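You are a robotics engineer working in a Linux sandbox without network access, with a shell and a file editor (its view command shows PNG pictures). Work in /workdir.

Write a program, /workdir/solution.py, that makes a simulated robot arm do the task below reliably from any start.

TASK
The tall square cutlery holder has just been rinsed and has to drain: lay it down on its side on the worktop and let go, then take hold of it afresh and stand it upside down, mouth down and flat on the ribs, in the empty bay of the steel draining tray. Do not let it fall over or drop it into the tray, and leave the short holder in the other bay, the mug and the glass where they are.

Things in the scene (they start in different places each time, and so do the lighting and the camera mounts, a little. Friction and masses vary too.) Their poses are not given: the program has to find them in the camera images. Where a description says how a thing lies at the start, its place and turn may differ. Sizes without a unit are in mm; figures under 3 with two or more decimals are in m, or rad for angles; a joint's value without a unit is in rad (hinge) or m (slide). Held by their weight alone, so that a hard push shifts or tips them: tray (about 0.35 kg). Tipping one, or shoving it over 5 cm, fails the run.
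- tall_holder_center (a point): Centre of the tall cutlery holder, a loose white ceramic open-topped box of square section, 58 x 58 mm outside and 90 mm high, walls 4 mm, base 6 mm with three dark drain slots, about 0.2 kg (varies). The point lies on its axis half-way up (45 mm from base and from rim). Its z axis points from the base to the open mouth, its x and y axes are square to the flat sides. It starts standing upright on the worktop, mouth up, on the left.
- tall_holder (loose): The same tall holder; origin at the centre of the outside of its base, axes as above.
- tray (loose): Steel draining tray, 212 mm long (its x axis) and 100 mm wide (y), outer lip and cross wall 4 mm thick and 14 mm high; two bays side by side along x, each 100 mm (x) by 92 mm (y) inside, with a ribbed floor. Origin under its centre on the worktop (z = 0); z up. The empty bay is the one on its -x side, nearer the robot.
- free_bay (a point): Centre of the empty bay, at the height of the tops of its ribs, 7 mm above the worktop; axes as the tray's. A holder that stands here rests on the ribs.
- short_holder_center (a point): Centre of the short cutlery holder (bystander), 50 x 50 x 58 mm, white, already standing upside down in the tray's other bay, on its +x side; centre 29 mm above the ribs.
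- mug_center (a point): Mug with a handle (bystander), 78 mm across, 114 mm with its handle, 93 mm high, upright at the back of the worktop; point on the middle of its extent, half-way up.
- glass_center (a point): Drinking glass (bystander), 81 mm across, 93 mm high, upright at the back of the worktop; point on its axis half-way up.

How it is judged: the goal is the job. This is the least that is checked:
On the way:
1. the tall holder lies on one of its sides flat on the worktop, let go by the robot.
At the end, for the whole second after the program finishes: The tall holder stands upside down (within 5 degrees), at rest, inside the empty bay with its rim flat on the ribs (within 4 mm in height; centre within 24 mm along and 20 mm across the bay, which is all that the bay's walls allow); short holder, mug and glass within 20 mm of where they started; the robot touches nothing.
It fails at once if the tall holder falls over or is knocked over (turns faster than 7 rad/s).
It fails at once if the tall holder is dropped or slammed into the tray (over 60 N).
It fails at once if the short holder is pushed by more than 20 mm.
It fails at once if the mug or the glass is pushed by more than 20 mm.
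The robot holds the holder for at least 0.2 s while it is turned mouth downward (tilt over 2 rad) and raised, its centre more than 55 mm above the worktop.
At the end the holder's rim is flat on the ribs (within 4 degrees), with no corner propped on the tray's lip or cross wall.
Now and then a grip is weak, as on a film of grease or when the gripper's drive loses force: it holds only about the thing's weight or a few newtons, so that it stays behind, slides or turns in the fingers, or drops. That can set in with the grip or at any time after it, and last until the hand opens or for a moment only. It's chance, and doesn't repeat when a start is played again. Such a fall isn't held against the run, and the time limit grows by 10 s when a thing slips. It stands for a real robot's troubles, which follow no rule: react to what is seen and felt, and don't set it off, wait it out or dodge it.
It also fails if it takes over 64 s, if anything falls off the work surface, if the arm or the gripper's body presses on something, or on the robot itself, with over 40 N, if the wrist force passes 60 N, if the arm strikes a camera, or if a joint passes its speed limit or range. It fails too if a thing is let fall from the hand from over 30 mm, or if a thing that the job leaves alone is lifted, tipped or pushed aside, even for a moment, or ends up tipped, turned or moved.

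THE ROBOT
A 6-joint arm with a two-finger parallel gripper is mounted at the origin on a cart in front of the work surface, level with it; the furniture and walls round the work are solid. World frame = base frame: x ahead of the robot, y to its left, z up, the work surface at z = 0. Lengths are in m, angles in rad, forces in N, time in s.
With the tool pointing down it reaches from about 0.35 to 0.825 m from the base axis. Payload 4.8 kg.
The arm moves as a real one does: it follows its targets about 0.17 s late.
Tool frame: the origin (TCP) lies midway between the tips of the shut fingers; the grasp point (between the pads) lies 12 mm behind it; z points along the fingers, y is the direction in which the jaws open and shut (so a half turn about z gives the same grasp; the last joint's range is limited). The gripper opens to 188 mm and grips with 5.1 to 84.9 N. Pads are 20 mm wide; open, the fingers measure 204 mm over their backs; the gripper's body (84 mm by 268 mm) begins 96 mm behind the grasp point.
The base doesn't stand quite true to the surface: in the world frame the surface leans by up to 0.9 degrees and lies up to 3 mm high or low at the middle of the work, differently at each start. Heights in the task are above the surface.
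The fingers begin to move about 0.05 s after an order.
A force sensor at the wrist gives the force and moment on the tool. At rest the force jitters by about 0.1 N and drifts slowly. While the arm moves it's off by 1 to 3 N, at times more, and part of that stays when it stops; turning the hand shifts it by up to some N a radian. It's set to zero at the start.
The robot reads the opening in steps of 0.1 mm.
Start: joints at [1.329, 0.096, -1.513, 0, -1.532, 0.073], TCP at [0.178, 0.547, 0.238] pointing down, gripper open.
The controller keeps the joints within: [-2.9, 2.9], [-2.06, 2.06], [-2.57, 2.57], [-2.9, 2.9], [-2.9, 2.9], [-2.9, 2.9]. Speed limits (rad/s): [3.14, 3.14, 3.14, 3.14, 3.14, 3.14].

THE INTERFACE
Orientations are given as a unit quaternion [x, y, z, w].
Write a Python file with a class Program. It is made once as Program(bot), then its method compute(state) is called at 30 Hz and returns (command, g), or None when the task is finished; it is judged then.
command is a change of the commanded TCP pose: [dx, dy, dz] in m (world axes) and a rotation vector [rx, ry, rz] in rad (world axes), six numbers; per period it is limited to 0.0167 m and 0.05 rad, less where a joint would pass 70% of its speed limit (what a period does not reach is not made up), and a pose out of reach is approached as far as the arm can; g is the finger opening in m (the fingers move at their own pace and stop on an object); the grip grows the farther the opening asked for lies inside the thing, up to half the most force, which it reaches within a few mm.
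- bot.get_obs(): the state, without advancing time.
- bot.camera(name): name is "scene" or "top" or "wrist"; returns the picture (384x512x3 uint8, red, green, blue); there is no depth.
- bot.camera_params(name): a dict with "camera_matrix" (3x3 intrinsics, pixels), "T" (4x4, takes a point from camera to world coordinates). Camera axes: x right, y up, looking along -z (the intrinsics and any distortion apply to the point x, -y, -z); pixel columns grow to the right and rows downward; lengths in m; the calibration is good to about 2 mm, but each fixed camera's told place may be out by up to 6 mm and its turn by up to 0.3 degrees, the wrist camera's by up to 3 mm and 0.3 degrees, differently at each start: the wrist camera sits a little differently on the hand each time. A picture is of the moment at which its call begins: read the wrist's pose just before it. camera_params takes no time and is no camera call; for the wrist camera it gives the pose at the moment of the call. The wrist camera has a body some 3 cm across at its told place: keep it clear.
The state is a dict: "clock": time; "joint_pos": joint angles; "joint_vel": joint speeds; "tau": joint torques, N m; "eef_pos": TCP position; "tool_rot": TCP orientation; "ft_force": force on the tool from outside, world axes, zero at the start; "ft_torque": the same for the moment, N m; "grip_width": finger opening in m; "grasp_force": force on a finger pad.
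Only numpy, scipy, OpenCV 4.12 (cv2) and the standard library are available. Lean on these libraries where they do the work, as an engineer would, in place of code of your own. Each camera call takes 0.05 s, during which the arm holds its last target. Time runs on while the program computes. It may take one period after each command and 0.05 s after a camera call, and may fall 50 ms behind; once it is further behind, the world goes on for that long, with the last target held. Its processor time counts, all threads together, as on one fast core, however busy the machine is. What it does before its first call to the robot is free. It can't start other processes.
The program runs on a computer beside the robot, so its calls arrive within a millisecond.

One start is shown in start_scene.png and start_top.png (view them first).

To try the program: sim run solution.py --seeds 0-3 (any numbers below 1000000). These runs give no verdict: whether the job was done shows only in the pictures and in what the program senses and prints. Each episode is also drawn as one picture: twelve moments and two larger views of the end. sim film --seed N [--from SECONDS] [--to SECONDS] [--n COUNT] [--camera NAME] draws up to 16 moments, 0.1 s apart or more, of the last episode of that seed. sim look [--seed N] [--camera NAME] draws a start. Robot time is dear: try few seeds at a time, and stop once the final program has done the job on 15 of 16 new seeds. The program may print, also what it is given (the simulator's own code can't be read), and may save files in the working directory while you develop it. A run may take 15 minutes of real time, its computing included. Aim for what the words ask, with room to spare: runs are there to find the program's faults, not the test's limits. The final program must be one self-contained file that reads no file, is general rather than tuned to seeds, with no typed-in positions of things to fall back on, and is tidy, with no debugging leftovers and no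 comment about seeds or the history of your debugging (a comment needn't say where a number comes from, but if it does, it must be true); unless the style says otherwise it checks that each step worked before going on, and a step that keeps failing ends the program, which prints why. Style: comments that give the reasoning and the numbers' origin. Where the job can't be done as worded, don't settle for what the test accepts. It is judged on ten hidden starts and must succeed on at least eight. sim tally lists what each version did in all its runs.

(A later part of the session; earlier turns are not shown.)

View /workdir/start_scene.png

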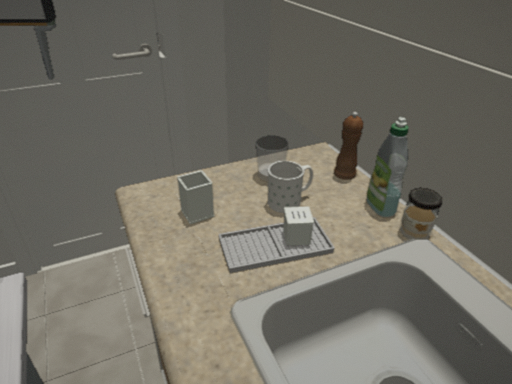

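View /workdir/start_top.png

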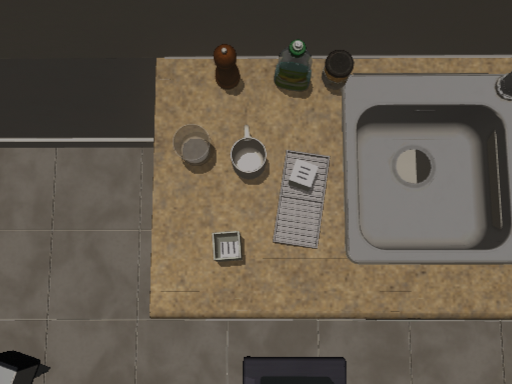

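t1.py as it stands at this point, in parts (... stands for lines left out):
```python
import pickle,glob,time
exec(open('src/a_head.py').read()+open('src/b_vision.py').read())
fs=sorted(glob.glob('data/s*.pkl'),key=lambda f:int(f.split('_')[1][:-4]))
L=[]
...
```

```bash
cd /workdir; cat > t3.py <<'E'
from show import *
import time
np.set_printoptions(precision=1,suppress=True,linewidth=200)
def hand(o):
    f=pose(o['eef_pos']); f[:3,:3]=Rotation.from_quat(o['tool_rot']).as_matrix(); return f@pose((0,0,-PAD_DEPTH))
L=[]
for f in sys.argv[1:]:
    log,pics=pickle.load(open(f,'rb')); print(f)
    for p in pics:
        if p.get('kind') in ('ref','moved','hand') and p['obs']['grip_width']<.07:
            h=hand(p['obs']); hi=np.linalg.inv(h); true=hi@p['pose']
            v=View(p['im'],p['params'],292); v.frame=hi@v.frame
            new=p['kind']=='ref' or (p['kind']=='hand' and p['obs']['clock']-getattr(sys,'last',-9)>0 and np.abs(true-getattr(sys,'tr',0)).max()>.01) 
            sys.tr=true
            if new:
                held=true; ref,s=refine(v,HOLDER_MODEL,true,(.008,.005,.008),(0,0,0),4); ref,s=refine(v,HOLDER_MODEL,ref,(.003,.003,.005),(0,0.03,0))
                print('REF',(ref-true)[:3,3]*1e3,np.degrees(turn_between(true,ref)),round(s,2)); bias=(ref-true)[:3,3]
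            t=time.time(); fit,s=fit_held(v,ref); _,same=refine(v,HOLDER_MODEL,ref,(.0015,0,.0015),(0,0.02,0))
            print('   true shift',(true-held)[:3,3]*1e3,np.degrees(turn_between(held,true))[1].round(1),'| err',((fit-true)[:3,3]-bias)*1e3,np.degrees(turn_between(true,fit))[1].round(1),'best %.2f same %.2f'%(s,same),round(time.time()-t,2))
            im=draw(p,h@fit)[40:300,130:450].copy(); L.append(im)
mosaic(L,8)
E
python3 t3.py rec/r1425.pkl rec/r1426.pkl rec/r1233.pkl rec/r1234.pkl
```

View /workdir/m_w.png

```text
rec/r1425.pkl
REF [-0.9  0.9  3.6] [-0.   0.9 -0. ] 1.21
   true shift [0. 0. 0.] 0.0 | err [-0.  0. -0.] 0.9 best 1.21 same 1.21 0.5
   true shift [-2.4 -1.5  5.4] 0.1 | err [-0.8  1.5  1. ] 0.7 best 1.16 same 0.86 0.49
   true shift [-10.3  -1.2  16.7] 0.0 | err [-0.6  1.2  0.4] 0.6 best 1.12 same 0.44 0.47
   true shift [-17.8   0.   30.9] -0.0 | err [-1.  -0.  -2.7] -1.3 best 0.96 same 0.32 0.56
   true shift [ 1.3  0.2 20.4] -0.1 | err [ 0.2 -0.2 -1.7] 0.9 best 1.14 same 0.56 0.56
   true shift [-1.2  0.1  3. ] 6.9 | err [ 1.4 -0.1  1.5] 0.4 best 0.97 same 0.68 0.54
   true shift [-3.9 -0.2  9.1] 20.0 | err [ -6.7   0.2 -10.8] -15.8 best 0.81 same 0.30 0.5
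   true shift [-1.8  0.3 19.3] 40.0 | err [ 3.9 -0.3  0.6] 1.2 best 0.81 same 0.38 0.47
REF [-2.8  0.5  6. ] [0.  0.7 0. ] 1.1
   true shift [0. 0. 0.] 0.0 | err [-0.  0. -0.] 0.7 best 1.10 same 1.10 0.42
   true shift [-4.3  0.6  4.8] -0.0 | err [-0.1 -0.6 -2. ] 1.3 best 1.10 same 0.67 0.47
   true shift [-12.9  -0.1  14.2] 0.0 | err [-0.1  0.1  1.7] -0.3 best 1.18 same 0.42 0.48
   true shift [-25.1  -0.1  25.2] -0.0 | err [0.4 0.1 3.3] -6.2 best 1.20 same 0.36 0.53
   true shift [-1.9 -1.  20. ] 0.0 | err [-0.7  1.   0.1] 0.5 best 1.01 same 0.62 0.47
   true shift [-1.4  1.7  1.1] 6.9 | err [ 2.3 -1.7  8.2] -0.8 best 0.83 same 0.61 0.51
   true shift [-2.5  1.3  6.9] 20.1 | err [ 0.6 -1.3 -0.2] -12.2 best 0.92 same 0.65 0.48
   true shift [-0.6 -0.2 16.1] 39.9 | err [-2.4  0.2  1.6] -25.1 best 0.73 same 0.41 0.45
rec/r1426.pkl
REF [-2.1 -3.5 -7.2] [-0.   0.2  0. ] 0.72
   true shift [0. 0. 0.] 0.0 | err [2.7 0.  0.4] -7.8 best 0.82 same 0.72 0.58
   true shift [ 2.4 -1.3  4.9] -0.1 | err [-5.4  1.3 55. ] 23.7 best 0.79 same 0.39 0.56
   true shift [11.7 -0.8 15.8] -0.0 | err [0.4 0.8 3.5] -2.8 best 0.84 same 0.32 0.46
   true shift [21.8 -0.2 28.2] 0.0 | err [0.3 0.2 2. ] -2.7 best 0.91 same 0.29 0.55
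   true shift [18.9 -0.3  5.2] -0.0 | err [-3.2  0.3  6.6] 13.5 best 0.76 same 0.16 0.46
   true shift [ 3.1 -0.3  3. ] -6.8 | err [1.2 0.3 2.6] -2.5 best 0.74 same 0.51 0.6
   true shift [ 5.6 -0.3  8.4] -19.9 | err [-14.3   0.3  45.3] 30.2 best 0.74 same 0.32 0.53
   true shift [ 4.2  0.1 18.8] -40.0 | err [ -4.7  -0.1 -40.3] 17.4 best 0.70 same 0.27 0.64
REF [0.1 0.5 2.7] [-0.  -0.3 -0. ] 1.54
   true shift [0. 0. 0.] 0.0 | err [ 0.1  0.  -0.3] -0.3 best 1.54 same 1.54 0.56
   true shift [6.1 0.6 3.4] 0.0 | err [-0.1 -0.6 -1.4] -1.4 best 1.57 same 0.23 0.6
   true shift [16.9  0.4 10. ] 0.0 | err [ 0.  -0.4 -1.7] -1.3 best 1.63 same 0.18 0.46
   true shift [30.5  0.1 18.1] -0.0 | err [-0.1 -0.1 -0.7] -1.2 best 1.66 same 0.13 0.51
   true shift [19.6 -0.2 -2.4] -0.0 | err [-0.1  0.2 -0.3] -1.2 best 1.59 same 0.04 0.46
   true shift [ 2.7 -0.2  1.4] -6.8 | err [-0.5  0.2 -0.7] -1.7 best 1.52 same 0.41 0.43
   true shift [ 5.  -0.2  5.9] -20.0 | err [-0.3  0.2 -0. ] -1.0 best 1.56 same 0.45 0.41
   true shift [ 3.7 -1.8 14. ] -40.1 | err [-1.4  1.8  1.4] -0.5 best 1.04 same 0.14 0.41
rec/r1233.pkl
REF [-4.5  1.2 -0.7] [0.  1.3 0. ] 0.8
   true shift [0. 0. 0.] 0.0 | err [0.2 0.  0.9] 2.5 best 0.91 same 0.91 0.44
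   true shift [0. 0. 0.] -0.0 | err [ 1.4 -0.  12.1] 15.8 best 0.77 same 0.75 0.44
   true shift [0. 0. 0.] -0.0 | err [ 1.6 -0.  11.9] 16.8 best 0.83 same 0.86 0.41
   true shift [ 0.  0. -0.] 0.0 | err [ 3.  -0.  11.7] 20.8 best 0.91 same 0.96 0.38
   true shift [ 0.  0. -0.] 0.0 | err [ 0.3 -0.   1.1] 2.5 best 0.97 same 0.95 0.48
REF [-2.   1.7 -4.2] [-0.  -0.9  0. ] 1.53
   true shift [0. 0. 0.] 0.0 | err [-0.   0.   0.2] -0.8 best 1.53 same 1.53 0.37
   true shift [ 0.  0. -0.] -0.0 | err [-0.3  0.   0. ] -1.3 best 1.37 same 1.37 0.49
   true shift [ 0.  0. -0.] -0.0 | err [1.5 0.  0.9] 2.0 best 1.77 same 1.71 0.44
   true shift [-0.  0.  0.] -0.0 | err [1.3 0.  1.3] 2.0 best 1.38 same 1.32 0.5
   true shift [-0.  0.  0.] -0.0 | err [1.8 0.  1.4] 2.6 best 1.42 same 1.34 0.45
rec/r1234.pkl
REF [-2.7 -0.8  1.1] [0.  1.7 0. ] 0.77
   true shift [0. 0. 0.] 0.0 | err [ 0.9  0.  12.4] 14.2 best 0.81 same 0.82 0.47
   true shift [0. 0. 0.] -0.0 | err [ 0.8 -0.  13.5] 14.3 best 0.81 same 0.67 0.39
   true shift [ 0.  0. -0.] -0.0 | err [-1.1 -0.  14.1] 5.7 best 0.81 same 0.72 0.45
   true shift [ 0. -0.  0.] 0.0 | err [0.2 0.  1.7] 3.3 best 1.07 same 0.97 0.48
   true shift [0. 0. 0.] 0.0 | err [-0.1 -0.   1. ] 3.1 best 1.11 same 1.06 0.5
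REF [ 1.  -0.2 -2.5] [-0.  -0.2  0. ] 1.66
   true shift [0. 0. 0.] 0.0 | err [-0.  0. -0.] -0.2 best 1.66 same 1.66 0.43
   true shift [0. 0. 0.] 0.0 | err [ 0.  -0.  -0.4] -0.0 best 1.33 same 1.33 0.46
   true shift [-0.  0. -0.] 0.0 | err [ 1.4 -0.   0.4] 2.7 best 2.02 same 1.94 0.52
   true shift [0. 0. 0.] 0.0 | err [1.5 0.  0.4] 2.8 best 1.90 same 1.75 0.59
   true shift [-0.  0. -0.] 0.0 | err [1.3 0.  0.1] 2.8 best 1.67 same 1.50 0.54
```

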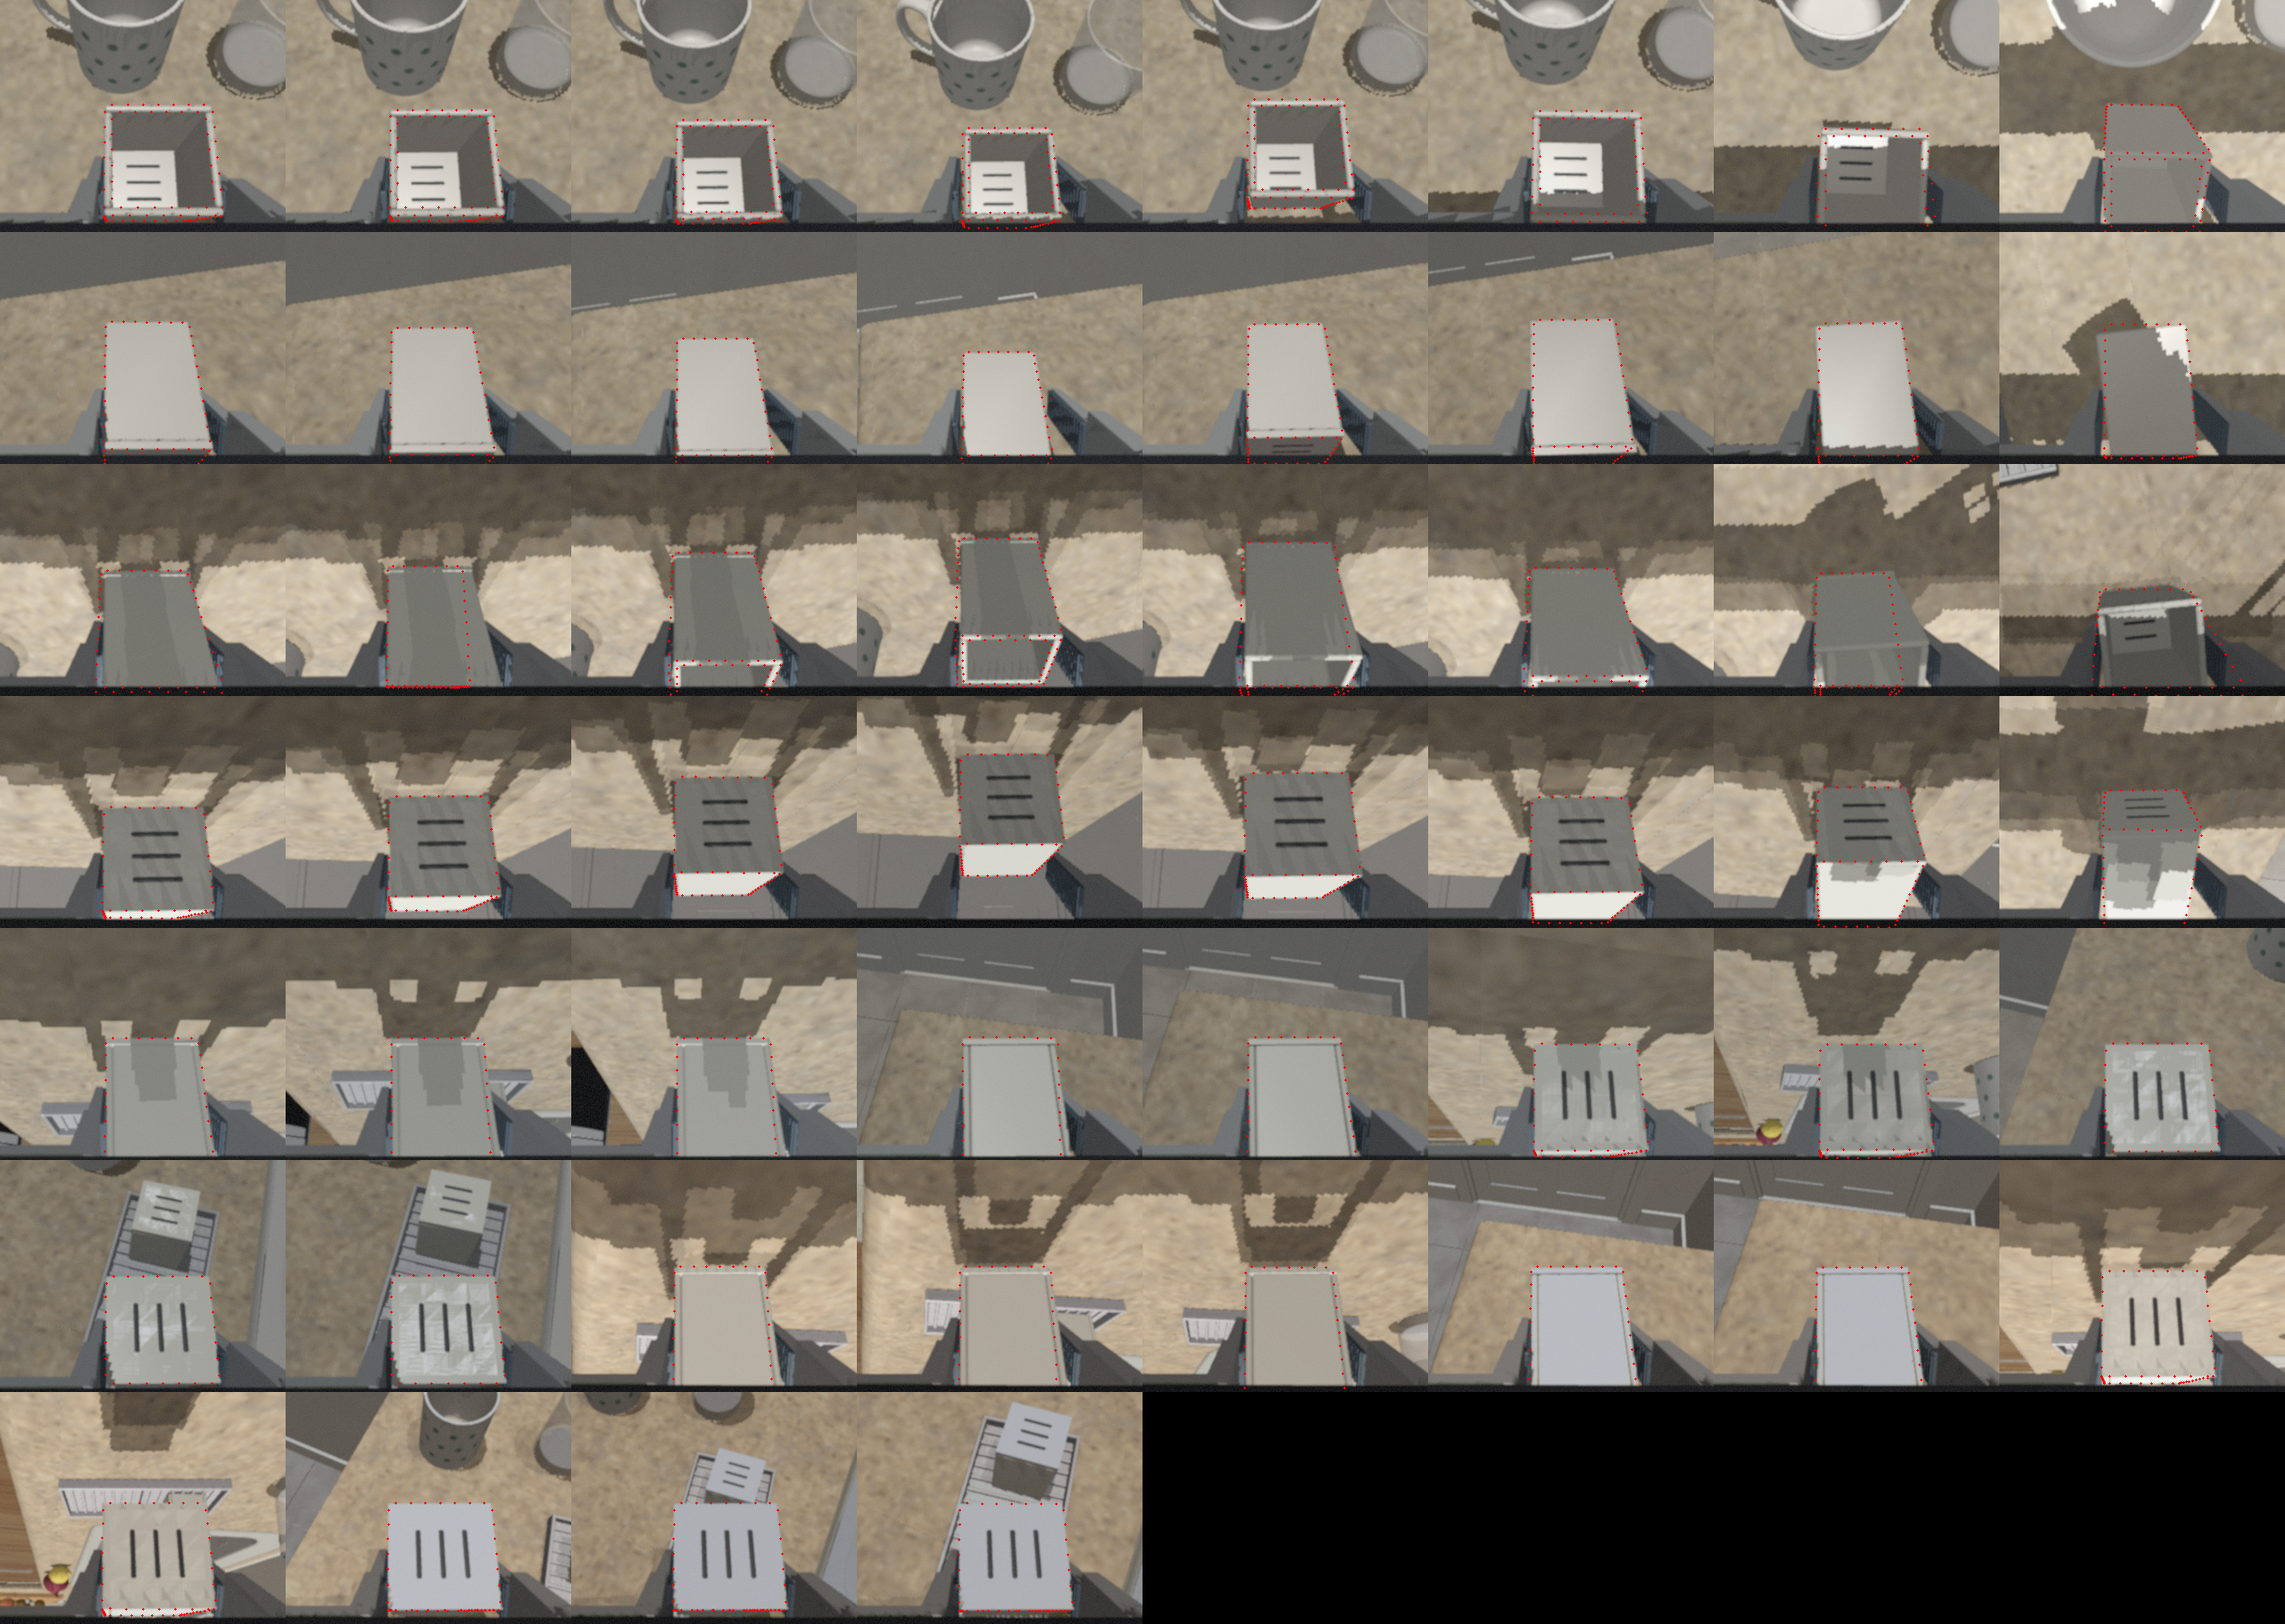

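```bash
cd /workdir; python3 - <<'E'
s=open('src/b_vision.py').read()
old=s[s.index("        score = mean(colour"):s.index("def refine")]
s=s.replace(old,'''        score = mean(colour, front_a ^ front_b) + mean(brightness, front_a | front_b)
        return score + self.slot_evidence(poses, eye, reach) if model is HOLDER_MODEL else score

    def slot_evidence(self, poses, eye, reach):
        """Reward for slots that show where they should, penalty for those that do not.

        They are seen on the base from below and through the mouth from above, and stand
        out even where the white holder is lost against the bright steel.
        """
        end = HOLDER[2] / 2
        floor = np.where(eye[:, 2] < 0, -end, HOLDER_BASE - end)
        ray = eye[:, None, :2] - SLOTS[:, :2]
        at_rim = SLOTS[:, :2] + ray * ((end - floor) / np.maximum(eye[:, 2] - floor, 1e-6))[:, None, None]
        seen = (eye[:, 2:] < -end) | (np.abs(at_rim).max(axis=2) < HOLDER[0] / 2 - HOLDER_WALL)
        u, v = self.project(apply(poses, SLOTS) + floor[:, None, None] * poses[:, None, :3, 2])
        seen &= v < self.rows - 2
        dark = sample(self.dark_widened if reach > 2 else self.dark, u, v) * seen
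        lines = dark.reshape(-1, 2, 5, 5).mean(axis=3)
        contrast = (lines[..., ::2].mean(axis=2) - lines[..., 1::2].mean(axis=2)).max(axis=1)
        facing = np.abs(eye[:, 2] - floor) / np.linalg.norm(eye, axis=1)    # edge-on they blur away
        return np.minimum(facing / 0.4, 1) * (contrast - 0.25 * seen.mean(axis=1))


''')
s=s.replace("wall=None, slots=None):\n        self.slots = slots\n","wall=None):\n")
old=s[s.index("def slot_points"):s.index("TRAY_MODEL =")]
s=s.replace(old,'''def slot_points():
    """Points across the holder's base, listed as 2 directions x 5 lines x 5 points.

    Lines 0, 2 and 4 are the drain slots, 26 mm long and 13 mm apart as measured in wrist
    pictures; lines 1 and 3 are the white between them. They may run along x or along y.
    """
    across, along = np.meshgrid(np.linspace(-0.013, 0.013, 5), np.linspace(-0.011, 0.011, 5), indexing="ij")
    return np.array([np.dstack([a, b, 0 * a]) for a, b in ((across, along), (along, across))]).reshape(-1, 3)


SLOTS = slot_points()
HOLDER_MODEL = BoxModel(HOLDER, 0.008, HOLDER_WALL)
''')
old=s[s.index("def fit_held"):]
s=s.replace(old,'''def find_slip(view, before):
    """The holder's new pose in the hand, or None if it is still at `before`.

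    View and poses are in the hand frame. The pads keep two of the holder's sides square
    to them, so it can only slide along the hand's x and z and turn about its y.
    """
    _, unmoved = refine(view, HOLDER_MODEL, before, (0.0015, 0, 0.0015), (0, 0.03, 0))
    if unmoved > 1.25:
        return None

    def search(pitches, turn):
        steps = np.arange(-0.052, 0.053, 0.004)
        x, z, pitch = (a.ravel() for a in np.meshgrid(steps, steps, pitches))
        poses = pose(pitch=pitch) @ before
        poses[:, :3, 3] = before[:3, 3] + np.column_stack([x, np.zeros_like(x), z])
        # The pads reach some 12 mm round the hand's origin and must still be on the holder.
        origin = np.einsum("ni,nij->nj", -poses[:, :3, 3], poses[:, :3, :3])
        poses = poses[(np.abs(origin) < HOLDER / 2 + 0.012).all(axis=1)]
        return max((refine(view, HOLDER_MODEL, rough, (0.005, 0, 0.008), (0, turn, 0))
                    for rough in best_of(view, HOLDER_MODEL, poses, reach=4, count=3)), key=lambda fit: fit[1])

    # More freedom always fits a little better (by up to 0.15 on pictures of a firm grip), so
    # the simpler explanation is kept unless the other is clearly better.
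    slid, turned = search([0.0], 0), search(np.radians(np.arange(-75, 76, 7.5)), 0.15)
    after, score = turned if turned[1] > slid[1] + 0.12 else slid
    moved = np.linalg.norm((after - before)[:3, 3]) > 0.004 or np.linalg.norm(turn_between(before, after)) > 0.1
    return after if moved and score > unmoved + 0.2 else None


def levelled(thing):
    """(pose, angle): the pose set on its nearest face, and how far that turns it."""
    axis = thing[:3, np.argmax(np.abs(thing[2, :3]))]
    turn, _ = Rotation.align_vectors([(0, 0, 1)], [axis * np.sign(axis[2])])
    out = thing.copy()
    out[:3, :3] = turn.as_matrix() @ thing[:3, :3]
    return out, turn.magnitude()


def resting_height(holders):
    """Height of the holder's centre above its lowest corner."""
    return np.abs(holders[..., 2, :3]) @ HOLDER / 2


''')
open('src/b_vision.py','w').write(s)
s=open('src/a_head.py').read()
s=s.replace("HOLDER_WALL = 0.004\n","HOLDER_WALL, HOLDER_BASE = 0.004, 0.006\n")
open('src/a_head.py','w').write(s)

s=open('src/c_plan.py').read()
s=s.replace('''HOVER = 0.14''','''# A slip is plain to see if the wrist camera, on the hand's +x side, faces an end of the
# holder, and ambiguous if it faces only a blank side. That is worth a few seconds' detour.
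GRASP_COST = np.where(GRASPS[:, 2, 0] * GRASPS[:, 2, 2] <= 0, 0.0, 5.0)
HOVER = 0.14''')
s=s.replace("4 * np.abs(skew)","8 * np.abs(skew)")
s=s.replace("turns[..., 2, 3] = np.abs(turns[..., 2, :3]) @ HOLDER / 2","turns[..., 2, 3] = resting_height(turns)")
s=s.replace("pick_cost += 0.7 * travel(pick_joints, joints_now)","pick_cost += GRASP_COST + 0.7 * travel(pick_joints, joints_now)")
s=s.replace("bay_cost = cost.min(axis=0)","bay_cost = cost.min(axis=0) + GRASP_COST")
s=s.replace("goals, goal_cost = self.resting_places([np.pi / 2], holder[:3, 3])","goals, goal_cost = self.lying_places(holder[:3, 3])")
old=s[s.index("    def resting_places"):s.index("    def is_clear")]
s=s.replace(old,'''    def free_spots(self, near):
        """(points, costs) of the best places on the free worktop for putting the holder down."""
        spots, room = GRID[::10, ::10].reshape(-1, 2), self.room[::10, ::10].ravel()
        # A lying holder's corners are 54 mm from its centre; more room is worth a detour,
        # since the holder is turned here and might be dropped.
        cost = 25 * np.maximum(0.11 - room, 0) + 3 * np.linalg.norm(spots - near[:2], axis=1)
        cost[room < 0.062] = np.inf
        keep = np.argsort(cost)[:min(16, np.isfinite(cost).sum())]
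        if not len(keep):
            raise Failure("there is no free place on the worktop")
        return np.column_stack([spots[keep], np.zeros(len(keep))]), cost[keep]

    def lying_places(self, near):
        """(poses, costs) for the holder on its side, in pairs a half turn about its axis apart."""
        spots, cost = self.free_spots(near)
        turns = pose((0, 0, HOLDER[0] / 2), np.radians(np.arange(0, 360, 20)), np.pi / 2)
        places = pose(spots)[:, None, None] @ turns[:, None] @ pose(yaw=[0, np.pi])
        return places.reshape(-1, 4, 4), np.repeat(cost, 2 * len(turns))

    def quickest_rest(self, hand, held, over_bay):
        """The nearest resting pose for a holder that has shifted in the hand.

        The hand keeps its heading. The holder goes on whichever face is most nearly down,
        straight below if there is room; only mouth down may it go into the bay.
        """
        holder = hand @ held
        flat, _ = levelled(holder)
        faces = flat @ pose(pitch=[0, np.pi / 2, -np.pi / 2])
        spots, spot_cost = self.free_spots(holder[:3, 3])
        spot_cost = spot_cost + 4
        if self.look_up(self.room, holder[:2, 3]) > 0.045:
            spots, spot_cost = np.vstack([spots, holder[:3, 3] * (1, 1, 0)]), np.r_[spot_cost, 0]
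        goals = np.tile(faces, (len(spots), 1, 1))
        goals[:, :3, 3] = np.repeat(spots, 3, axis=0) + np.outer(resting_height(goals), (0, 0, 1))
        cost = np.repeat(spot_cost, 3) + np.tile([0, 10, 10], len(spots))
        if over_bay and flat[2, 2] < -0.9:
            flat[:3, 3] = self.bay_places()[0][0, :3, 3]
            goals, cost = np.concatenate([goals, [flat]]), np.r_[cost, -4]
        cost = cost + self.rate(goals @ np.linalg.inv(held), max_lean=70)[0]
        return goals[np.argmin(cost)] if np.isfinite(cost).any() else None

    def resting_poses(self, view, near):
        """Every way, coarsely, in which a dropped holder can have come to rest within 0.2 m."""
        spots = GRID[::2, ::2].reshape(-1, 2)
        spots = spots[np.linalg.norm(spots - near[:2], axis=1) < 0.2]
        tray, short, cups, _ = self.look_up(self.distances, spots).T
        # On the tray it rests between rib and lip height. Its centre cannot look like worktop.
        spots = np.column_stack([spots, np.where(tray > 0, 0, (RIB_TOP + TRAY[2]) / 2)])
        u, v = view.project(spots[None] + (0, 0, 0.05))
        warmth = sample(view.warmth, u, v)[0]
        in_picture = (u[0] > 0) & (u[0] < view.warmth.shape[1]) & (v[0] > 0) & (v[0] < view.rows)
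        spots = spots[in_picture & (short > 0.005) & (cups > 0.005) & (warmth < np.percentile(warmth, 90) - 0.03)]
        headings = np.radians(np.arange(0, 180, 10))
        for turns in (pose(yaw=headings[:9]), pose(yaw=headings[:9], pitch=np.pi), pose(yaw=headings, pitch=np.pi / 2)):
            turns[:, 2, 3] = resting_height(turns)
            if len(spots):
                yield (pose(spots)[:, None] @ turns).reshape(-1, 4, 4)

    def near_tray(self, holder):
        """Whether part of the holder may be resting on the tray."""
        return self.look_up(self.distances, apply(holder, HOLDER_MODEL.points)[:, :2])[:, 0].min() < 0.005

    def bay_margin(self, holder):
        """Least distance from the corners of the holder's rim to the bay's walls; negative outside."""
        rim = HOLDER_MODEL.corners[HOLDER_MODEL.corners[:, 2] > 0]
        return (BAY / 2 - np.abs(apply(np.linalg.inv(self.bay) @ holder, rim)[:, :2])).min()

''')
s=s.replace('''    def clearance(self, points):''','''    @staticmethod
    def look_up(grid_map, xy):
        """A grid map's values at world points."""
        rows, columns = np.moveaxis(np.round((xy - GRID_ORIGIN) / CELL).astype(int), -1, 0)
        return grid_map[np.clip(rows, 0, GRID.shape[0] - 1), np.clip(columns, 0, GRID.shape[1] - 1)]

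    def clearance(self, points):''')
s=s.replace('''        cells = (points[..., :2] - GRID_ORIGIN) / CELL
        beside = sample(self.distances, cells[..., 1], cells[..., 0])
''','''        beside = self.look_up(self.distances, points[..., :2])
''')
s=s.replace("def rate(self, hands):","def rate(self, hands, max_lean=62):").replace("lean < np.radians(62)","lean < np.radians(max_lean)")
open('src/c_plan.py','w').write(s)

s=open('src/d_ctrl.py').read()
s=s[:s.index("    def lower_to_touch")]
s=s.replace('''            raise Slip("it left the fingers")
''','''            raise Mishap("the holder is not between the fingers")
        # Setting down takes about 10 N; twice that means that something is in the way.
        if self.guarded and np.linalg.norm(self.state["ft_force"]) > 22:
            raise Mishap("the hand ran into something")
''').replace("        self.holding = False\n","        self.holding = False    # whether the holder should be between the fingers\n        self.guarded = False    # whether an unexpected force stops the motion\n")
s+='''    def lower_to_touch(self, floor):
        """Creep down, at most to the height `floor`, until the load is carried; says whether it was.

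        The arm gives about 1 mm for 5 N, so at 18 mm/s its lag could add 15 N; the target is
        taken back by that lag at the touch. The 4 N threshold is twice the holder's weight,
        and is measured from the reading at rest because the sensor's zero wanders.
        """
        speed, forces = 0.018, []
        for _ in range(3):
            yield from self.step(self.target)
            forces.append(self.state["ft_force"][2])
        while self.target[2, 3] > floor:
            yield from self.step(at_height(self.target, self.target[2, 3] - speed * PERIOD))
            if self.state["ft_force"][2] - np.mean(forces) > 4.0:
                yield from self.step(at_height(self.target, self.target[2, 3] + speed * LAG))
                yield from self.wait(LAG)
                return True
        yield from self.wait(LAG)
        return False


# ======================================= The job ========================================

MAX_ROUNDS = 7          # two moves do the job; the others are for recovering
GOOD_MATCH = 0.8        # true fits score about 1.0 to 2, chance ones up to about 0.6


class Program:
    def __init__(self, bot):
        self.bot = bot
        self.arm = Arm(bot.get_obs())
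        self.layout = None
        self.script = self.run()

    def compute(self, state):
        self.arm.state = state
        return next(self.script, None)

    def say(self, text):
        print(f"[{self.arm.state['clock']:4.1f} s] {text}")

    def run(self):
        try:
            yield from self.job()
        except Failure as why:
            self.say(f"Stopped: {why}.")

    def job(self):
        holder = yield from self.survey()
        sure, has_lain = True, False
        for _ in range(MAX_ROUNDS):
            holder = yield from self.locate(holder, sure)
            if not has_lain and abs(holder[2, 2]) < 0.05 and not self.layout.near_tray(holder):
                has_lain = True
                self.say("The holder lies on its side on the worktop.")
            # A holder that came to rest by itself must be well clear of the walls to count,
            # because a slight tilt from being propped on one is hard to see.
            if (has_lain and holder[2, 2] < -np.cos(np.radians(3))
                    and self.layout.bay_margin(holder) > (0.002 if sure else 0.008)):
                self.say("Done: the holder stands upside down in the bay.")
                return
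            joints = self.arm.state["joint_pos"]
            plan = has_lain and self.layout.plan(holder, True, joints) or self.layout.plan(holder, False, joints)
            if not plan:
                raise Failure("there is no way to take the holder without touching something else")
            holder, sure = yield from self.attempt(*plan)
        raise Failure(f"the holder is still not in the bay after {MAX_ROUNDS} moves")

    # ---- Looking ----

    def view(self, camera):
        params = self.bot.camera_params(camera)
        # The gripper's body fills the wrist picture from row 292 down.
        return View(self.bot.camera(camera), params, rows=292 if camera == "wrist" else None)

    def look_from(self, hand):
        yield from self.arm.go(hand)
        # Commands are changes, so any offset between order and arm would stay; drop it here.
        self.arm.target = self.arm.hand()
        return self.view("wrist")

    def look_down_at(self, point, height=0.17, heading=None):
        """A wrist picture from above, by default keeping the hand's heading as far as joint 6 may."""
        if heading is None:
            heading = self.arm.state["joint_pos"][0] - self.arm.state["joint_pos"][5]
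        bearing = np.arctan2(point[1], point[0])
        hand = pose((0, 0, height), np.clip(heading, bearing - 2.5, bearing + 2.5), roll=np.pi)
        # Nearly under the camera (65 mm along the hand's x, -24 along y) is the middle of its free view.
        hand[:2, 3] = point[:2] - hand[:2, :3] @ (0.05, -0.024, 0)
        self.arm.opening = MAX_OPENING      # gets the fingers out of the picture
        return (yield from self.look_from(hand))

    def survey(self):
        """Map the worktop and return the holder's rough pose."""
        top = self.view("top")
        holder, holder_match = find_from_above(top, HOLDER_MODEL, np.radians(np.arange(-45, 45, 10)))
        # The tray's x axis points away from the robot, since its empty bay is the nearer one.
        rough_tray, tray_match = find_from_above(top, TRAY_MODEL, np.radians(np.arange(-60, 61, 6)))
        if min(holder_match, tray_match) < GOOD_MATCH:
            raise Failure("the holder and the tray cannot both be found in the top picture")
        view = yield from self.look_down_at(rough_tray[:3, 3], heading=0.0)
        tray, match = fit_resting(view, TRAY_MODEL, rough_tray, doubt=0.02)
        if match < GOOD_MATCH:
            raise Failure("the wrist camera does not see the tray where the top camera does")
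        # The top camera's calibration may be 13 mm out at the worktop, the wrist camera's
        # 5 mm: the difference at the tray corrects everything else seen from the top.
        correction = (tray - rough_tray)[:2, 3]
        top.frame[:2, 3] += correction
        holder[:2, 3] += correction
        self.layout = Layout(top, tray, holder)
        return holder

    def locate(self, expected, sure):
        """The resting holder's pose. If `sure`, it is only searched for when not as expected."""
        if sure:
            view = yield from self.look_down_at(expected[:3, 3])
            holder, match = fit_resting(view, HOLDER_MODEL, levelled(expected)[0], doubt=0.014)
            if match > GOOD_MATCH:
                return self.on_support(holder)
        for height in (0.2, 0.3):
            holder = yield from self.search(expected[:3, 3], height)
            if holder is not None:
                return self.on_support(holder)
        raise Failure("the holder cannot be found")

    def on_support(self, holder):
        """On the worktop the holder's height is known better than one picture shows it."""
        return holder if self.layout.near_tray(holder) else at_height(holder, resting_height(holder))

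    def search(self, near, height):
        """Find the holder however it has landed, or return None.

        From above, a few candidates are picked for each of upright, upside down and lying.
        A slanting second look then shows the height and which end is the mouth.
        """
        layout = self.layout
        above = yield from self.look_down_at(near, height)

        def fit(view, guess, doubt):
            # Only the tray can prop it up: by 14 mm under a 58 mm side, which is 0.25 rad.
            return fit_resting(view, HOLDER_MODEL, guess, doubt, tilt=0.25 * layout.near_tray(guess))

        candidates = [fit(above, rough, 0.008) for poses in layout.resting_poses(above, near)
                      for rough in best_of(above, HOLDER_MODEL, poses, reach=4, count=2)]
        candidates = sorted(candidates, key=lambda candidate: -candidate[1])[:3]
        if not candidates:
            return None
        likeliest = levelled(candidates[0][0])[0]
        along = likeliest[:3, 2] if abs(likeliest[2, 2]) < 0.5 else likeliest[:3, 0]
        headings = np.arctan2(along[1], along[0]) + np.array([[0], [np.pi]])
        # 0.16 m back along a line leaning 30 degrees is above hover height.
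        hands = pose(likeliest[:3, 3], headings, np.radians([-30, 30]), np.pi).reshape(-1, 4, 4) @ pose((0, 0, -0.16))
        cost, joints = layout.rate(hands)
        cost += np.abs(joints - self.arm.state["joint_pos"]).max(axis=1)
        if not np.isfinite(cost).any():
            return None
        slanting = yield from self.look_from(hands[np.argmin(cost)])

        results = []
        for holder, match in candidates:
            lying = abs(holder[2, 2]) < 0.5
            for guess in (holder, holder @ pose(roll=np.pi)) if lying else (holder,):
                results.append(((match + fit(slanting, guess, 0.012)[1]) / 2, guess))
        match, holder = max(results, key=lambda result: result[0])
        return holder if match > GOOD_MATCH else None

    def view_in_hand(self):
        view = self.view("wrist")
        view.frame = self.camera_on_hand
        return view

    # ---- Handling ----

    def attempt(self, pick, held, goal, route):
        """One move. Returns where the holder should now be, and whether all went to plan."""
        arm = self.arm
        arm.opening = APPROACH_OPENING
        yield from arm.move(at_height(pick, HOVER))
        try:
            arm.guarded = True
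            yield from arm.go(pick)
            held, sure = yield from self.carry(held, goal, route)
        except Mishap as what:
            self.say(f"Mishap: {what}.")
            arm.guarded = arm.holding = sure = False
            yield from arm.step(arm.hand())     # stop pushing on
            if arm.state["grip_width"] > HOLDER[1] - 0.004 > arm.opening:
                yield from arm.settle()
                yield from arm.lower_to_touch(HOLDER[0] / 2 - 0.005)
        arm.guarded = arm.holding = False
        holder = arm.hand() @ held
        if arm.state["grip_width"] > HOLDER[1] - 0.004:
            yield from arm.fingers(max(RELEASE_OPENING, arm.opening), 0.07)
        yield from arm.move(at_height(arm.target, max(HOVER, arm.target[2, 3])))
        return holder, sure

    def carry(self, held, goal, route):
        """Grip the holder, take it along the route and set it down, checking it at every stop.

        Returns its pose in the hand, and whether it was set down without a slip.
        """
        arm = self.arm
        # Slowly, so that a finger that arrives first nudges the holder without tipping it.
        # Ordering 8 mm less than its width gives the full 42 N.
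        yield from arm.fingers(HOLDER[1] - 0.008, 0.07)
        arm.holding = True
        yield from arm.wait(PERIOD)
        if arm.state["grip_width"] > HOLDER[1] + 0.004 or arm.state["grasp_force"] < FIRM_GRIP:
            self.say("The grip is not firm; taking hold again.")
            return held, True

        # How the holder looks in a good grip. Later pictures are compared with this and not
        # with the plan, so that the error of the camera's mount cancels.
        self.camera_on_hand = np.linalg.inv(arm.hand()) @ self.bot.camera_params("wrist")["T"]
        view = self.view_in_hand()
        seen, _ = refine(view, HOLDER_MODEL, held, (0.008, 0.005, 0.008), (0, 0, 0), reach=4)
        seen, _ = refine(view, HOLDER_MODEL, seen, (0.003, 0.003, 0.005), (0, 0.03, 0))

        place = goal @ np.linalg.inv(held)
        stops = route + [at_height(place, place[2, 3] + TOUCH_RANGE)]
        for count, stop in enumerate(stops):
            yield from arm.go(stop)
            after = find_slip(self.view_in_hand(), seen)
            if after is not None or arm.state["grasp_force"] < FIRM_GRIP:
                self.say("The holder has slipped in the fingers, or the grip has weakened.")
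                over_bay = count >= len(route) - 1 and self.layout.near_tray(goal)
                return (yield from self.put_down_now(held, seen, after, over_bay)), False
        touched = yield from arm.lower_to_touch(place[2, 3] - TOUCH_RANGE)
        return held, touched and find_slip(self.view_in_hand(), seen) is None

    def put_down_now(self, held, seen, after, over_bay):
        """Set down a holder whose grip cannot be trusted; returns its last pose in the hand."""
        arm, layout = self.arm, self.layout
        floor = HOLDER[0] / 2 - TOUCH_RANGE
        for _ in range(3):      # it may go on slipping while it is being levelled
            if after is not None:
                held, seen = after @ np.linalg.inv(seen) @ held, after
            goal = layout.quickest_rest(arm.target, held, over_bay)
            if goal is None:
                break
            place = goal @ np.linalg.inv(held)
            floor = place[2, 3] - TOUCH_RANGE
            sideways = np.linalg.norm((place - arm.target)[:2, 3])
            turn = np.linalg.norm(turn_between(arm.target, place))
            if sideways < 0.003 and turn < 0.05:
                break
            if sideways < 0.025 and turn < 0.3:
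                # Small enough to do on the spot, once the holder is above the tray's lip.
                lift = place[2, 3] + TRAY[2] if over_bay else 0.0
                route = [at_height(hand, max(arm.target[2, 3], place[2, 3] + 0.004, lift)) for hand in (arm.target, place)]
            else:
                route = layout.route(arm.target, place, held, turn_first=False) or []
            for hand in route:
                yield from arm.move(hand)
            yield from arm.settle()
            after = find_slip(self.view_in_hand(), seen)
            if after is None:
                break
        yield from arm.lower_to_touch(floor)
        return held
'''
s=s.replace('''GOOD_MATCH = 0.8 ''','''FIRM_GRIP = 20.0        # N on a pad: half of what is ordered
TOUCH_RANGE = 0.012     # about the expected touch: 6 mm for the surface, as much for the grasp
GOOD_MATCH = 0.8 ''').replace("        self.layout = None\n","        self.layout = None\n        self.camera_on_hand = None\n")
open('src/d_ctrl.py','w').write(s)
s=open('src/a_head.py').read()
s=s.replace('''class Slip(Exception):
    """The holder has left the fingers."""''','''class Mishap(Exception):
    """The present move has gone wrong; the holder has to be looked for afresh."""''')
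open('src/a_head.py','w').write(s)
E
cat > t3.py <<'E'
from show import *
import time
np.set_printoptions(precision=1,suppress=True,linewidth=200)
def hand(o):
    f=pose(o['eef_pos']); f[:3,:3]=Rotation.from_quat(o['tool_rot']).as_matrix(); return f@pose((0,0,-PAD_DEPTH))
for f in sys.argv[1:]:
    log,pics=pickle.load(open(f,'rb')); print(f)
    for p in pics:
        if p.get('kind')=='look':
            v=View(p['im'],p['params'],292); h,s=fit_resting(v,HOLDER_MODEL,p['pose'],.014); print('LOOK',(h-p['pose'])[:3,3]*1e3,round(s,2))
        if p.get('kind') in ('ref','moved','hand') and p['obs']['grip_width']<.07:
            h=hand(p['obs']); hi=np.linalg.inv(h); true=hi@p['pose']
            v=View(p['im'],p['params'],292); v.frame=hi@v.frame
            new=p['kind']=='ref' or (p['kind']=='hand' and np.abs(true-getattr(sys,'tr',0)).max()>.01) 
            sys.tr=true
            if new:
                held=true; ref,s=refine(v,HOLDER_MODEL,true,(.008,.005,.008),(0,0,0),4); ref,s=refine(v,HOLDER_MODEL,ref,(.003,.003,.005),(0,0.03,0))
                g=np.linalg.inv(true); print('REF',(ref-true)[:3,3]*1e3,np.degrees(turn_between(true,ref)),round(s,2),'endfacing',g[2,0]*g[2,2]<=0); bias=(ref-true)[:3,3]
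            t=time.time(); fit=find_slip(v,ref)
            print('   true shift',(true-held)[:3,3]*1e3,np.degrees(turn_between(held,true))[1].round(1),'|',None if fit is None else (((fit-true)[:3,3]-bias)*1e3,np.degrees(turn_between(true,fit))[1].round(1)),round(time.time()-t,2))
E
python3 t3.py rec/r1425.pkl rec/r1426.pkl rec/r1233.pkl rec/r1234.pkl; python3 t1.py; python3 t2.py | cut -c1-110
```

```text
rec/r1425.pkl
REF [-1.   0.9  3.7] [-0.   0.8 -0. ] 1.75 endfacing True
   true shift [0. 0. 0.] 0.0 | None 0.04
   true shift [-2.4 -1.5  5.4] 0.1 | None 0.07
   true shift [-10.3  -1.2  16.7] 0.0 | (array([-0.6,  1.2,  0.9]), np.float64(0.8)) 0.87
   true shift [-17.8   0.   30.9] -0.0 | (array([-0. , -0. , -1.1]), np.float64(0.9)) 0.87
   true shift [ 1.3  0.2 20.4] -0.1 | (array([ 0.2, -0.2, -1.8]), np.float64(0.9)) 0.95
   true shift [-1.2  0.1  3. ] 6.9 | (array([ 1.5, -0.1,  1.3]), np.float64(0.5)) 0.96
   true shift [-3.9 -0.2  9.1] 20.0 | (array([ 2.8,  0.2, -2.7]), np.float64(1.2)) 0.94
   true shift [-1.8  0.3 19.3] 40.0 | (array([-9.1, -0.3,  8.2]), np.float64(33.8)) 0.92
REF [-2.8  0.5  5.7] [0.  0.8 0. ] 1.09 endfacing False
   true shift [0. 0. 0.] 0.0 | None 0.85
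   true shift [-4.3  0.6  4.8] -0.0 | (array([ 0.1, -0.6, -1.8]), np.float64(0.8)) 0.83
   true shift [-12.9  -0.1  14.2] 0.0 | (array([-0. ,  0.1,  3.5]), np.float64(0.8)) 0.93
   true shift [-25.1  -0.1  25.2] -0.0 | (array([-0.1,  0.1,  1.1]), np.float64(0.8)) 0.96
   true shift [-1.9 -1.  20. ] 0.0 | (array([-0.7,  1. ,  0.5]), np.float64(0.8)) 0.94
   true shift [-1.4  1.7  1.1] 6.9 | (array([ 2.2, -1.7,  7.4]), np.float64(-1.5)) 0.98
   true shift [-2.5  1.3  6.9] 20.1 | (array([ 0.5, -1.3, -0.3]), np.float64(-12.6)) 0.94
   true shift [-0.6 -0.2 16.1] 39.9 | (array([-2.4,  0.2,  1.8]), np.float64(-25.3)) 0.94
rec/r1426.pkl
REF [-2.1 -3.5 -7.2] [-0.   0.2  0. ] 0.72 endfacing False
   true shift [0. 0. 0.] 0.0 | None 0.87
   true shift [ 2.4 -1.3  4.9] -0.1 | (array([0.2, 1.3, 9.5]), np.float64(0.2)) 0.83
   true shift [11.7 -0.8 15.8] -0.0 | (array([0.4, 0.8, 3.5]), np.float64(-2.8)) 0.84
   true shift [21.8 -0.2 28.2] 0.0 | (array([0.3, 0.2, 2. ]), np.float64(-2.7)) 0.84
   true shift [18.9 -0.3  5.2] -0.0 | (array([0.5, 0.3, 4.1]), np.float64(0.2)) 0.86
   true shift [ 3.1 -0.3  3. ] -6.8 | (array([1.2, 0.3, 2.6]), np.float64(-2.5)) 0.83
   true shift [ 5.6 -0.3  8.4] -19.9 | (array([-14.3,   0.3,  45.3]), np.float64(30.2)) 0.81
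   true shift [ 4.2  0.1 18.8] -40.0 | (array([ 0.2, -0.1,  3. ]), np.float64(1.5)) 0.87
REF [0.1 0.5 2.7] [-0.  -0.3 -0. ] 1.59 endfacing True
   true shift [0. 0. 0.] 0.0 | None 0.04
   true shift [6.1 0.6 3.4] 0.0 | (array([ 0.4, -0.6, -1.2]), np.float64(-0.4)) 0.86
   true shift [16.9  0.4 10. ] 0.0 | (array([ 0.5, -0.4, -1.5]), np.float64(-0.3)) 0.9
   true shift [30.5  0.1 18.1] -0.0 | (array([ 0.4, -0.1, -0.2]), np.float64(-0.3)) 0.76
   true shift [19.6 -0.2 -2.4] -0.0 | (array([ 0.3,  0.2, -0.2]), np.float64(-0.3)) 0.73
   true shift [ 2.7 -0.2  1.4] -6.8 | (array([-0.5,  0.2, -0.7]), np.float64(-1.7)) 0.7
   true shift [ 5.  -0.2  5.9] -20.0 | (array([-0.3,  0.2, -0. ]), np.float64(-1.0)) 0.75
   true shift [ 3.7 -1.8 14. ] -40.1 | (array([-1.5,  1.8,  1.4]), np.float64(-0.6)) 0.79
rec/r1233.pkl
LOOK [-0.2  0.  -0.2] 1.8
REF [-4.5  1.2 -0.7] [0.  1.3 0. ] 0.8 endfacing False
   true shift [0. 0. 0.] 0.0 | None 0.76
   true shift [0. 0. 0.] -0.0 | None 0.75
   true shift [0. 0. 0.] -0.0 | None 0.78
   true shift [ 0.  0. -0.] 0.0 | None 0.73
   true shift [ 0.  0. -0.] 0.0 | None 0.95
LOOK [ 0.  -0.1  0.1] 1.39
REF [-2.   1.7 -4.2] [-0.  -0.9  0. ] 1.58 endfacing True
   true shift [0. 0. 0.] 0.0 | None 0.03
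   true shift [ 0.  0. -0.] -0.0 | None 0.04
   true shift [ 0.  0. -0.] -0.0 | None 0.04
   true shift [-0.  0.  0.] -0.0 | None 0.05
   true shift [-0.  0.  0.] -0.0 | None 0.06
LOOK [-0.2  0.2 -2.8] 1.28
rec/r1234.pkl
LOOK [-0.3 -0.1  0.1] 1.96
REF [-2.7 -0.8  1.1] [0.  1.7 0. ] 0.77 endfacing False
   true shift [0. 0. 0.] 0.0 | None 0.78
   true shift [0. 0. 0.] -0.0 | None 0.86
   true shift [ 0.  0. -0.] -0.0 | None 0.84
   true shift [ 0. -0.  0.] 0.0 | None 0.87
   true shift [0. 0. 0.] 0.0 | None 0.84
LOOK [-0.  -0.1 -0.2] 1.55
REF [ 1.  -0.2 -2.5] [-0.  -0.2  0. ] 1.71 endfacing True
   true shift [0. 0. 0.] 0.0 | None 0.04
   true shift [0. 0. 0.] 0.0 | None 0.05
   true shift [-0.  0. -0.] 0.0 | None 0.04
   true shift [0. 0. 0.] 0.0 | None 0.08
   true shift [-0.  0. -0.] 0.0 | None 0.04
LOOK [  6.7 -10.7   7. ] 1.23
[0.527 0.178 0.045] 1.99 [0.53  0.033 0.007] 1.57 0.65 0.47
[0.589 0.253 0.045] 1.77 [0.59  0.069 0.007] 1.67 0.59 0.54
[0.426 0.146 0.045] 1.99 [0.563 0.01  0.007] 1.66 0.56 0.5
[0.469 0.322 0.045] 1.84 [0.528 0.097 0.007] 1.28 0.55 0.52
[0.599 0.215 0.045] 1.83 [ 0.495 -0.021  0.007] 1.35 0.51 0.48
[0.504 0.214 0.045] 1.84 [0.507 0.094 0.007] 1.34 0.51 0.5
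[0.561 0.209 0.045] 1.75 [ 0.533 -0.012  0.007] 1.41 0.47 0.52
[0.519 0.231 0.045] 1.77 [0.632 0.033 0.007] 1.53 0.51 0.44
[0.449 0.166 0.045] 1.79 [0.518 0.047 0.007] 1.35 0.46 0.45
[0.536 0.27  0.045] 1.72 [0.563 0.083 0.007] 1.34 0.51 0.42
[0.509 0.175 0.045] 1.85 [0.599 0.019 0.007] 1.46 0.48 0.44
[0.479 0.19  0.045] 2.02 [0.653 0.079 0.007] 1.6 0.55 0.48
ik err 5.093275357026528e-08
data/s0_885.pkl 0.35 0.02
   p[0.53 0.18 0.04] t[-0.01 -0.79 -0.61] q[ 0.76  0.69 -1.5  -0.61 -1.67  2.51] gap38 z 0.075
   p[0.47 0.23 0.03] t[-0.11  0.6  -0.79] q[ 0.08  0.18 -1.95  0.71 -1.19  1.15] gap28 z 0.075
   p[0.47 0.23 0.03] t[ 0.15 -0.85 -0.5 ] q[ 0.95  0.7  -1.59 -0.67 -1.7  -0.57] gap29 z 0.088
   p[0.48 0.03 0.06] t[ 0.48  0.13 -0.87] q[ 0.1  -0.53 -2.49  0.13 -0.67 -0.24] gap30 z 0.088
data/s1_886.pkl 0.32 0.02
   p[0.59 0.25 0.04] t[ 0.47  0.17 -0.87] q[ 0.52  0.01 -2.13 -0.19 -0.49  0.32] gap38 z 0.075
   p[0.44 0.18 0.03] t[-0.15 -0.85 -0.5 ] q[ 0.83  0.74 -1.51 -0.5  -1.82 -0.44] gap29 z 0.075
   p[0.44 0.18 0.03] t[ 0.15  0.85 -0.5 ] q[-0.28  0.16 -2.21  1.12 -1.27  0.81] gap27 z 0.088
   p[0.54 0.05 0.06] t[ 0.48  0.13 -0.87] q[ 0.13 -0.3  -2.34  0.12 -0.59 -0.22] gap30 z 0.088
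data/s2_921.pkl 0.4 0.02
   p[0.43 0.15 0.04] t[ 0.08 -0.7  -0.71] q[ 0.85  0.33 -1.92 -0.56 -1.49  2.52] gap37 z 0.075
   p[0.47 0.2  0.03] t[-0.12  0.7  -0.71] q[-0.05  0.25 -1.93  0.8  -1.29  0.98] gap28 z 0.075
   p[0.47 0.2  0.03] t[ 0.15 -0.85 -0.5 ] q[ 0.93  0.66 -1.67 -0.69 -1.66 -0.57] gap29 z 0.088
   p[0.51 0.01 0.06] t[ 0.5  -0.02 -0.87] q[ 0.18 -0.42 -2.45 -0.2  -0.61  0.36] gap30 z 0.088
data/s5_924.pkl 0.3 0.02
   p[0.47 0.32 0.04] t[ 0.64 -0.3  -0.71] q[ 1.1   0.18 -2.14 -0.95 -1.05  2.14] gap37 z 0.075
   p[0.43 0.25 0.03] t[-0.54  0.45 -0.71] q[ 0.2   0.51 -1.6   0.59 -1.59  0.74] gap28 z 0.075
   p[0.43 0.25 0.03] t[ 0.66 -0.56 -0.5 ] q[ 1.19  0.35 -2.14 -1.   -1.34 -0.63] gap29 z 0.088
   p[0.47 0.1  0.06] t[ 0.5  -0.01 -0.87] q[ 0.46 -0.49 -2.51 -0.38 -0.68  0.73] gap30 z 0.088
data/s3_925.pkl 0.25 0.03
   p[0.6  0.22 0.04] t[ 0.49 -0.08 -0.87] q[ 0.59  0.08 -2.1  -0.6  -0.66  1.18] gap38 z 0.075
   p[0.47 0.26 0.03] t[ 0.15  0.85 -0.5 ] q[-0.1   0.2  -2.16  1.23 -1.16  0.88] gap29 z 0.075
   p[0.47 0.26 0.03] t[-0.15 -0.85 -0.5 ] q[ 0.87  0.91 -1.24 -0.49 -1.93 -0.47] gap29 z 0.125
   p[ 0.44 -0.02  0.06] t[ 0.47  0.16 -0.87] q[-0.15 -0.62 -2.52  0.32 -0.79 -0.64] gap30 z 0.125
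data/s4_927.pkl 0.29 0.02
   p[0.5  0.21 0.04] t[ 0.24 -0.76 -0.61] q[ 0.9   0.56 -1.7  -0.72 -1.53  2.45] gap38 z 0.075
   p[0.5  0.26 0.03] t[-0.11  0.6  -0.79] q[ 0.13  0.25 -1.86  0.72 -1.17  1.19] gap28 z 0.075
   p[0.5  0.26 0.03] t[ 0.15 -0.85 -0.5 ] q[ 0.94  0.79 -1.45 -0.68 -1.73 -0.61] gap29 z 0.088
   p[0.45 0.1  0.06] t[-0.46  0.19 -0.87] q[ 0.12  0.36 -1.65  0.25 -1.6  -2.68] gap27 z 0.088
data/s6_955.pkl 0.34 0.03
   p[0.56 0.21 0.04] t[ 0.57 -0.22 -0.79] q[ 0.72  0.05 -2.21 -0.89 -0.77  1.72] gap37 z 0.075
   p[0.47 0.23 0.03] t[-0.4   0.69 -0.61] q[ 0.01  0.51 -1.67  0.76 -1.54  0.8 ] gap28 z 0.075
   p[0.47 0.23 0.03] t[ 0.43 -0.75 -0.5 ] q[ 1.05  0.52 -1.88 -0.85 -1.49 -0.62] gap29 z 0.088
   p[ 0.48 -0.01  0.06] t[ 0.49  0.1  -0.87] q[-0.01 -0.51 -2.47  0.16 -0.67 -0.31] gap30 z 0.088
data/s7_958.pkl 0.42 0.02
   p[0.52 0.23 0.04] t[ 0.18  0.47 -0.87] q[ 0.21  0.   -2.07  0.59 -0.85 -1.33] gap38 z 0.075
   p[0.47 0.24 0.03] t[-0.15 -0.85 -0.5 ] q[ 0.86  0.88 -1.29 -0.49 -1.91 -0.47] gap29 z 0.075
   p[0.47 0.24 0.03] t[ 0.15  0.85 -0.5 ] q[-0.13  0.2  -2.16  1.21 -1.18  0.87] gap29 z 0.088
   p[0.58 0.04 0.06] t[ 0.49 -0.08 -0.87] q[ 0.27 -0.17 -2.28 -0.38 -0.59  0.7 ] gap30 z 0.088
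data/s8_961.pkl 0.38 0.05
   p[0.45 0.17 0.04] t[ 0.21 -0.68 -0.71] q[ 0.88  0.32 -1.95 -0.64 -1.42  2.44] gap37 z 0.075
   p[0.47 0.23 0.03] t[-0.12  0.7  -0.71] q[ 0.01  0.24 -1.93  0.82 -1.26  1.02] gap28 z 0.075
   p[0.47 0.23 0.03] t[ 0.15 -0.85 -0.5 ] q[ 0.95  0.7  -1.59 -0.67 -1.7  -0.57] gap29 z 0.1
   p[0.46 0.04 0.06] t[ 0.45  0.21 -0.87] q[ 0.01 -0.52 -2.47  0.31 -0.74 -0.6 ] gap28 z 0.1
data/s9_964.pkl 0.3 0.02
   p[0.54 0.27 0.04] t[ 0.19 -0.68 -0.71] q[ 0.88  0.62 -1.52 -0.62 -1.52  2.38] gap37 z 0.075
   p[0.47 0.26 0.03] t[-0.12  0.7  -0.71] q[ 0.06  0.24 -1.93  0.84 -1.23  1.05] gap28 z 0.075
   p[0.47 0.26 0.03] t[ 0.15 -0.85 -0.5 ] q[ 0.98  0.75 -1.51 -0.65 -1.73 -0.57] gap29 z 0.088
   p[0.51 0.09 0.06] t[ 0.49 -0.09 -0.87] q[ 0.46 -0.33 -2.41 -0.5  -0.69  0.98] gap30 z 0.088
data/s10_988.pkl 0.28 0.02
   p[0.51 0.17 0.04] t[ 0.38  0.32 -0.87] q[ 0.26 -0.23 -2.29  0.37 -0.63 -0.7 ] gap38 z 0.075
   p[0.44 0.21 0.03] t[-0.15 -0.85 -0.5 ] q[ 0.86  0.79 -1.44 -0.48 -1.86 -0.43] gap28 z 0.075
   p[0.44 0.21 0.03] t[ 0.15  0.85 -0.5 ] q[-0.21  0.15 -2.22  1.17 -1.23  0.83] gap29 z 0.088
   p[0.54 0.02 0.06] t[ 0.5  -0.05 -0.87] q[ 0.22 -0.29 -2.36 -0.28 -0.58  0.51] gap30 z 0.088
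data/s11_991.pkl 0.34 0.02
   p[0.48 0.19 0.04] t[ 0.43  0.26 -0.87] q[ 0.41 -0.35 -2.41  0.12 -0.56 -0.22] gap38 z 0.075
   p[0.41 0.2  0.03] t[-0.43  0.75 -0.5 ] q[-0.08  0.49 -1.79  0.79 -1.62  0.68] gap29 z 0.075
   p[0.41 0.2  0.03] t[ 0.43 -0.75 -0.5 ] q[ 1.12  0.42 -2.03 -0.8  -1.5  -0.56] gap29 z 0.1
   p[0.6  0.07 0.06] t[ 0.49  0.1  -0.87] q[ 0.17 -0.12 -2.19  0.03 -0.55 -0.05] gap30 z 0.1
```

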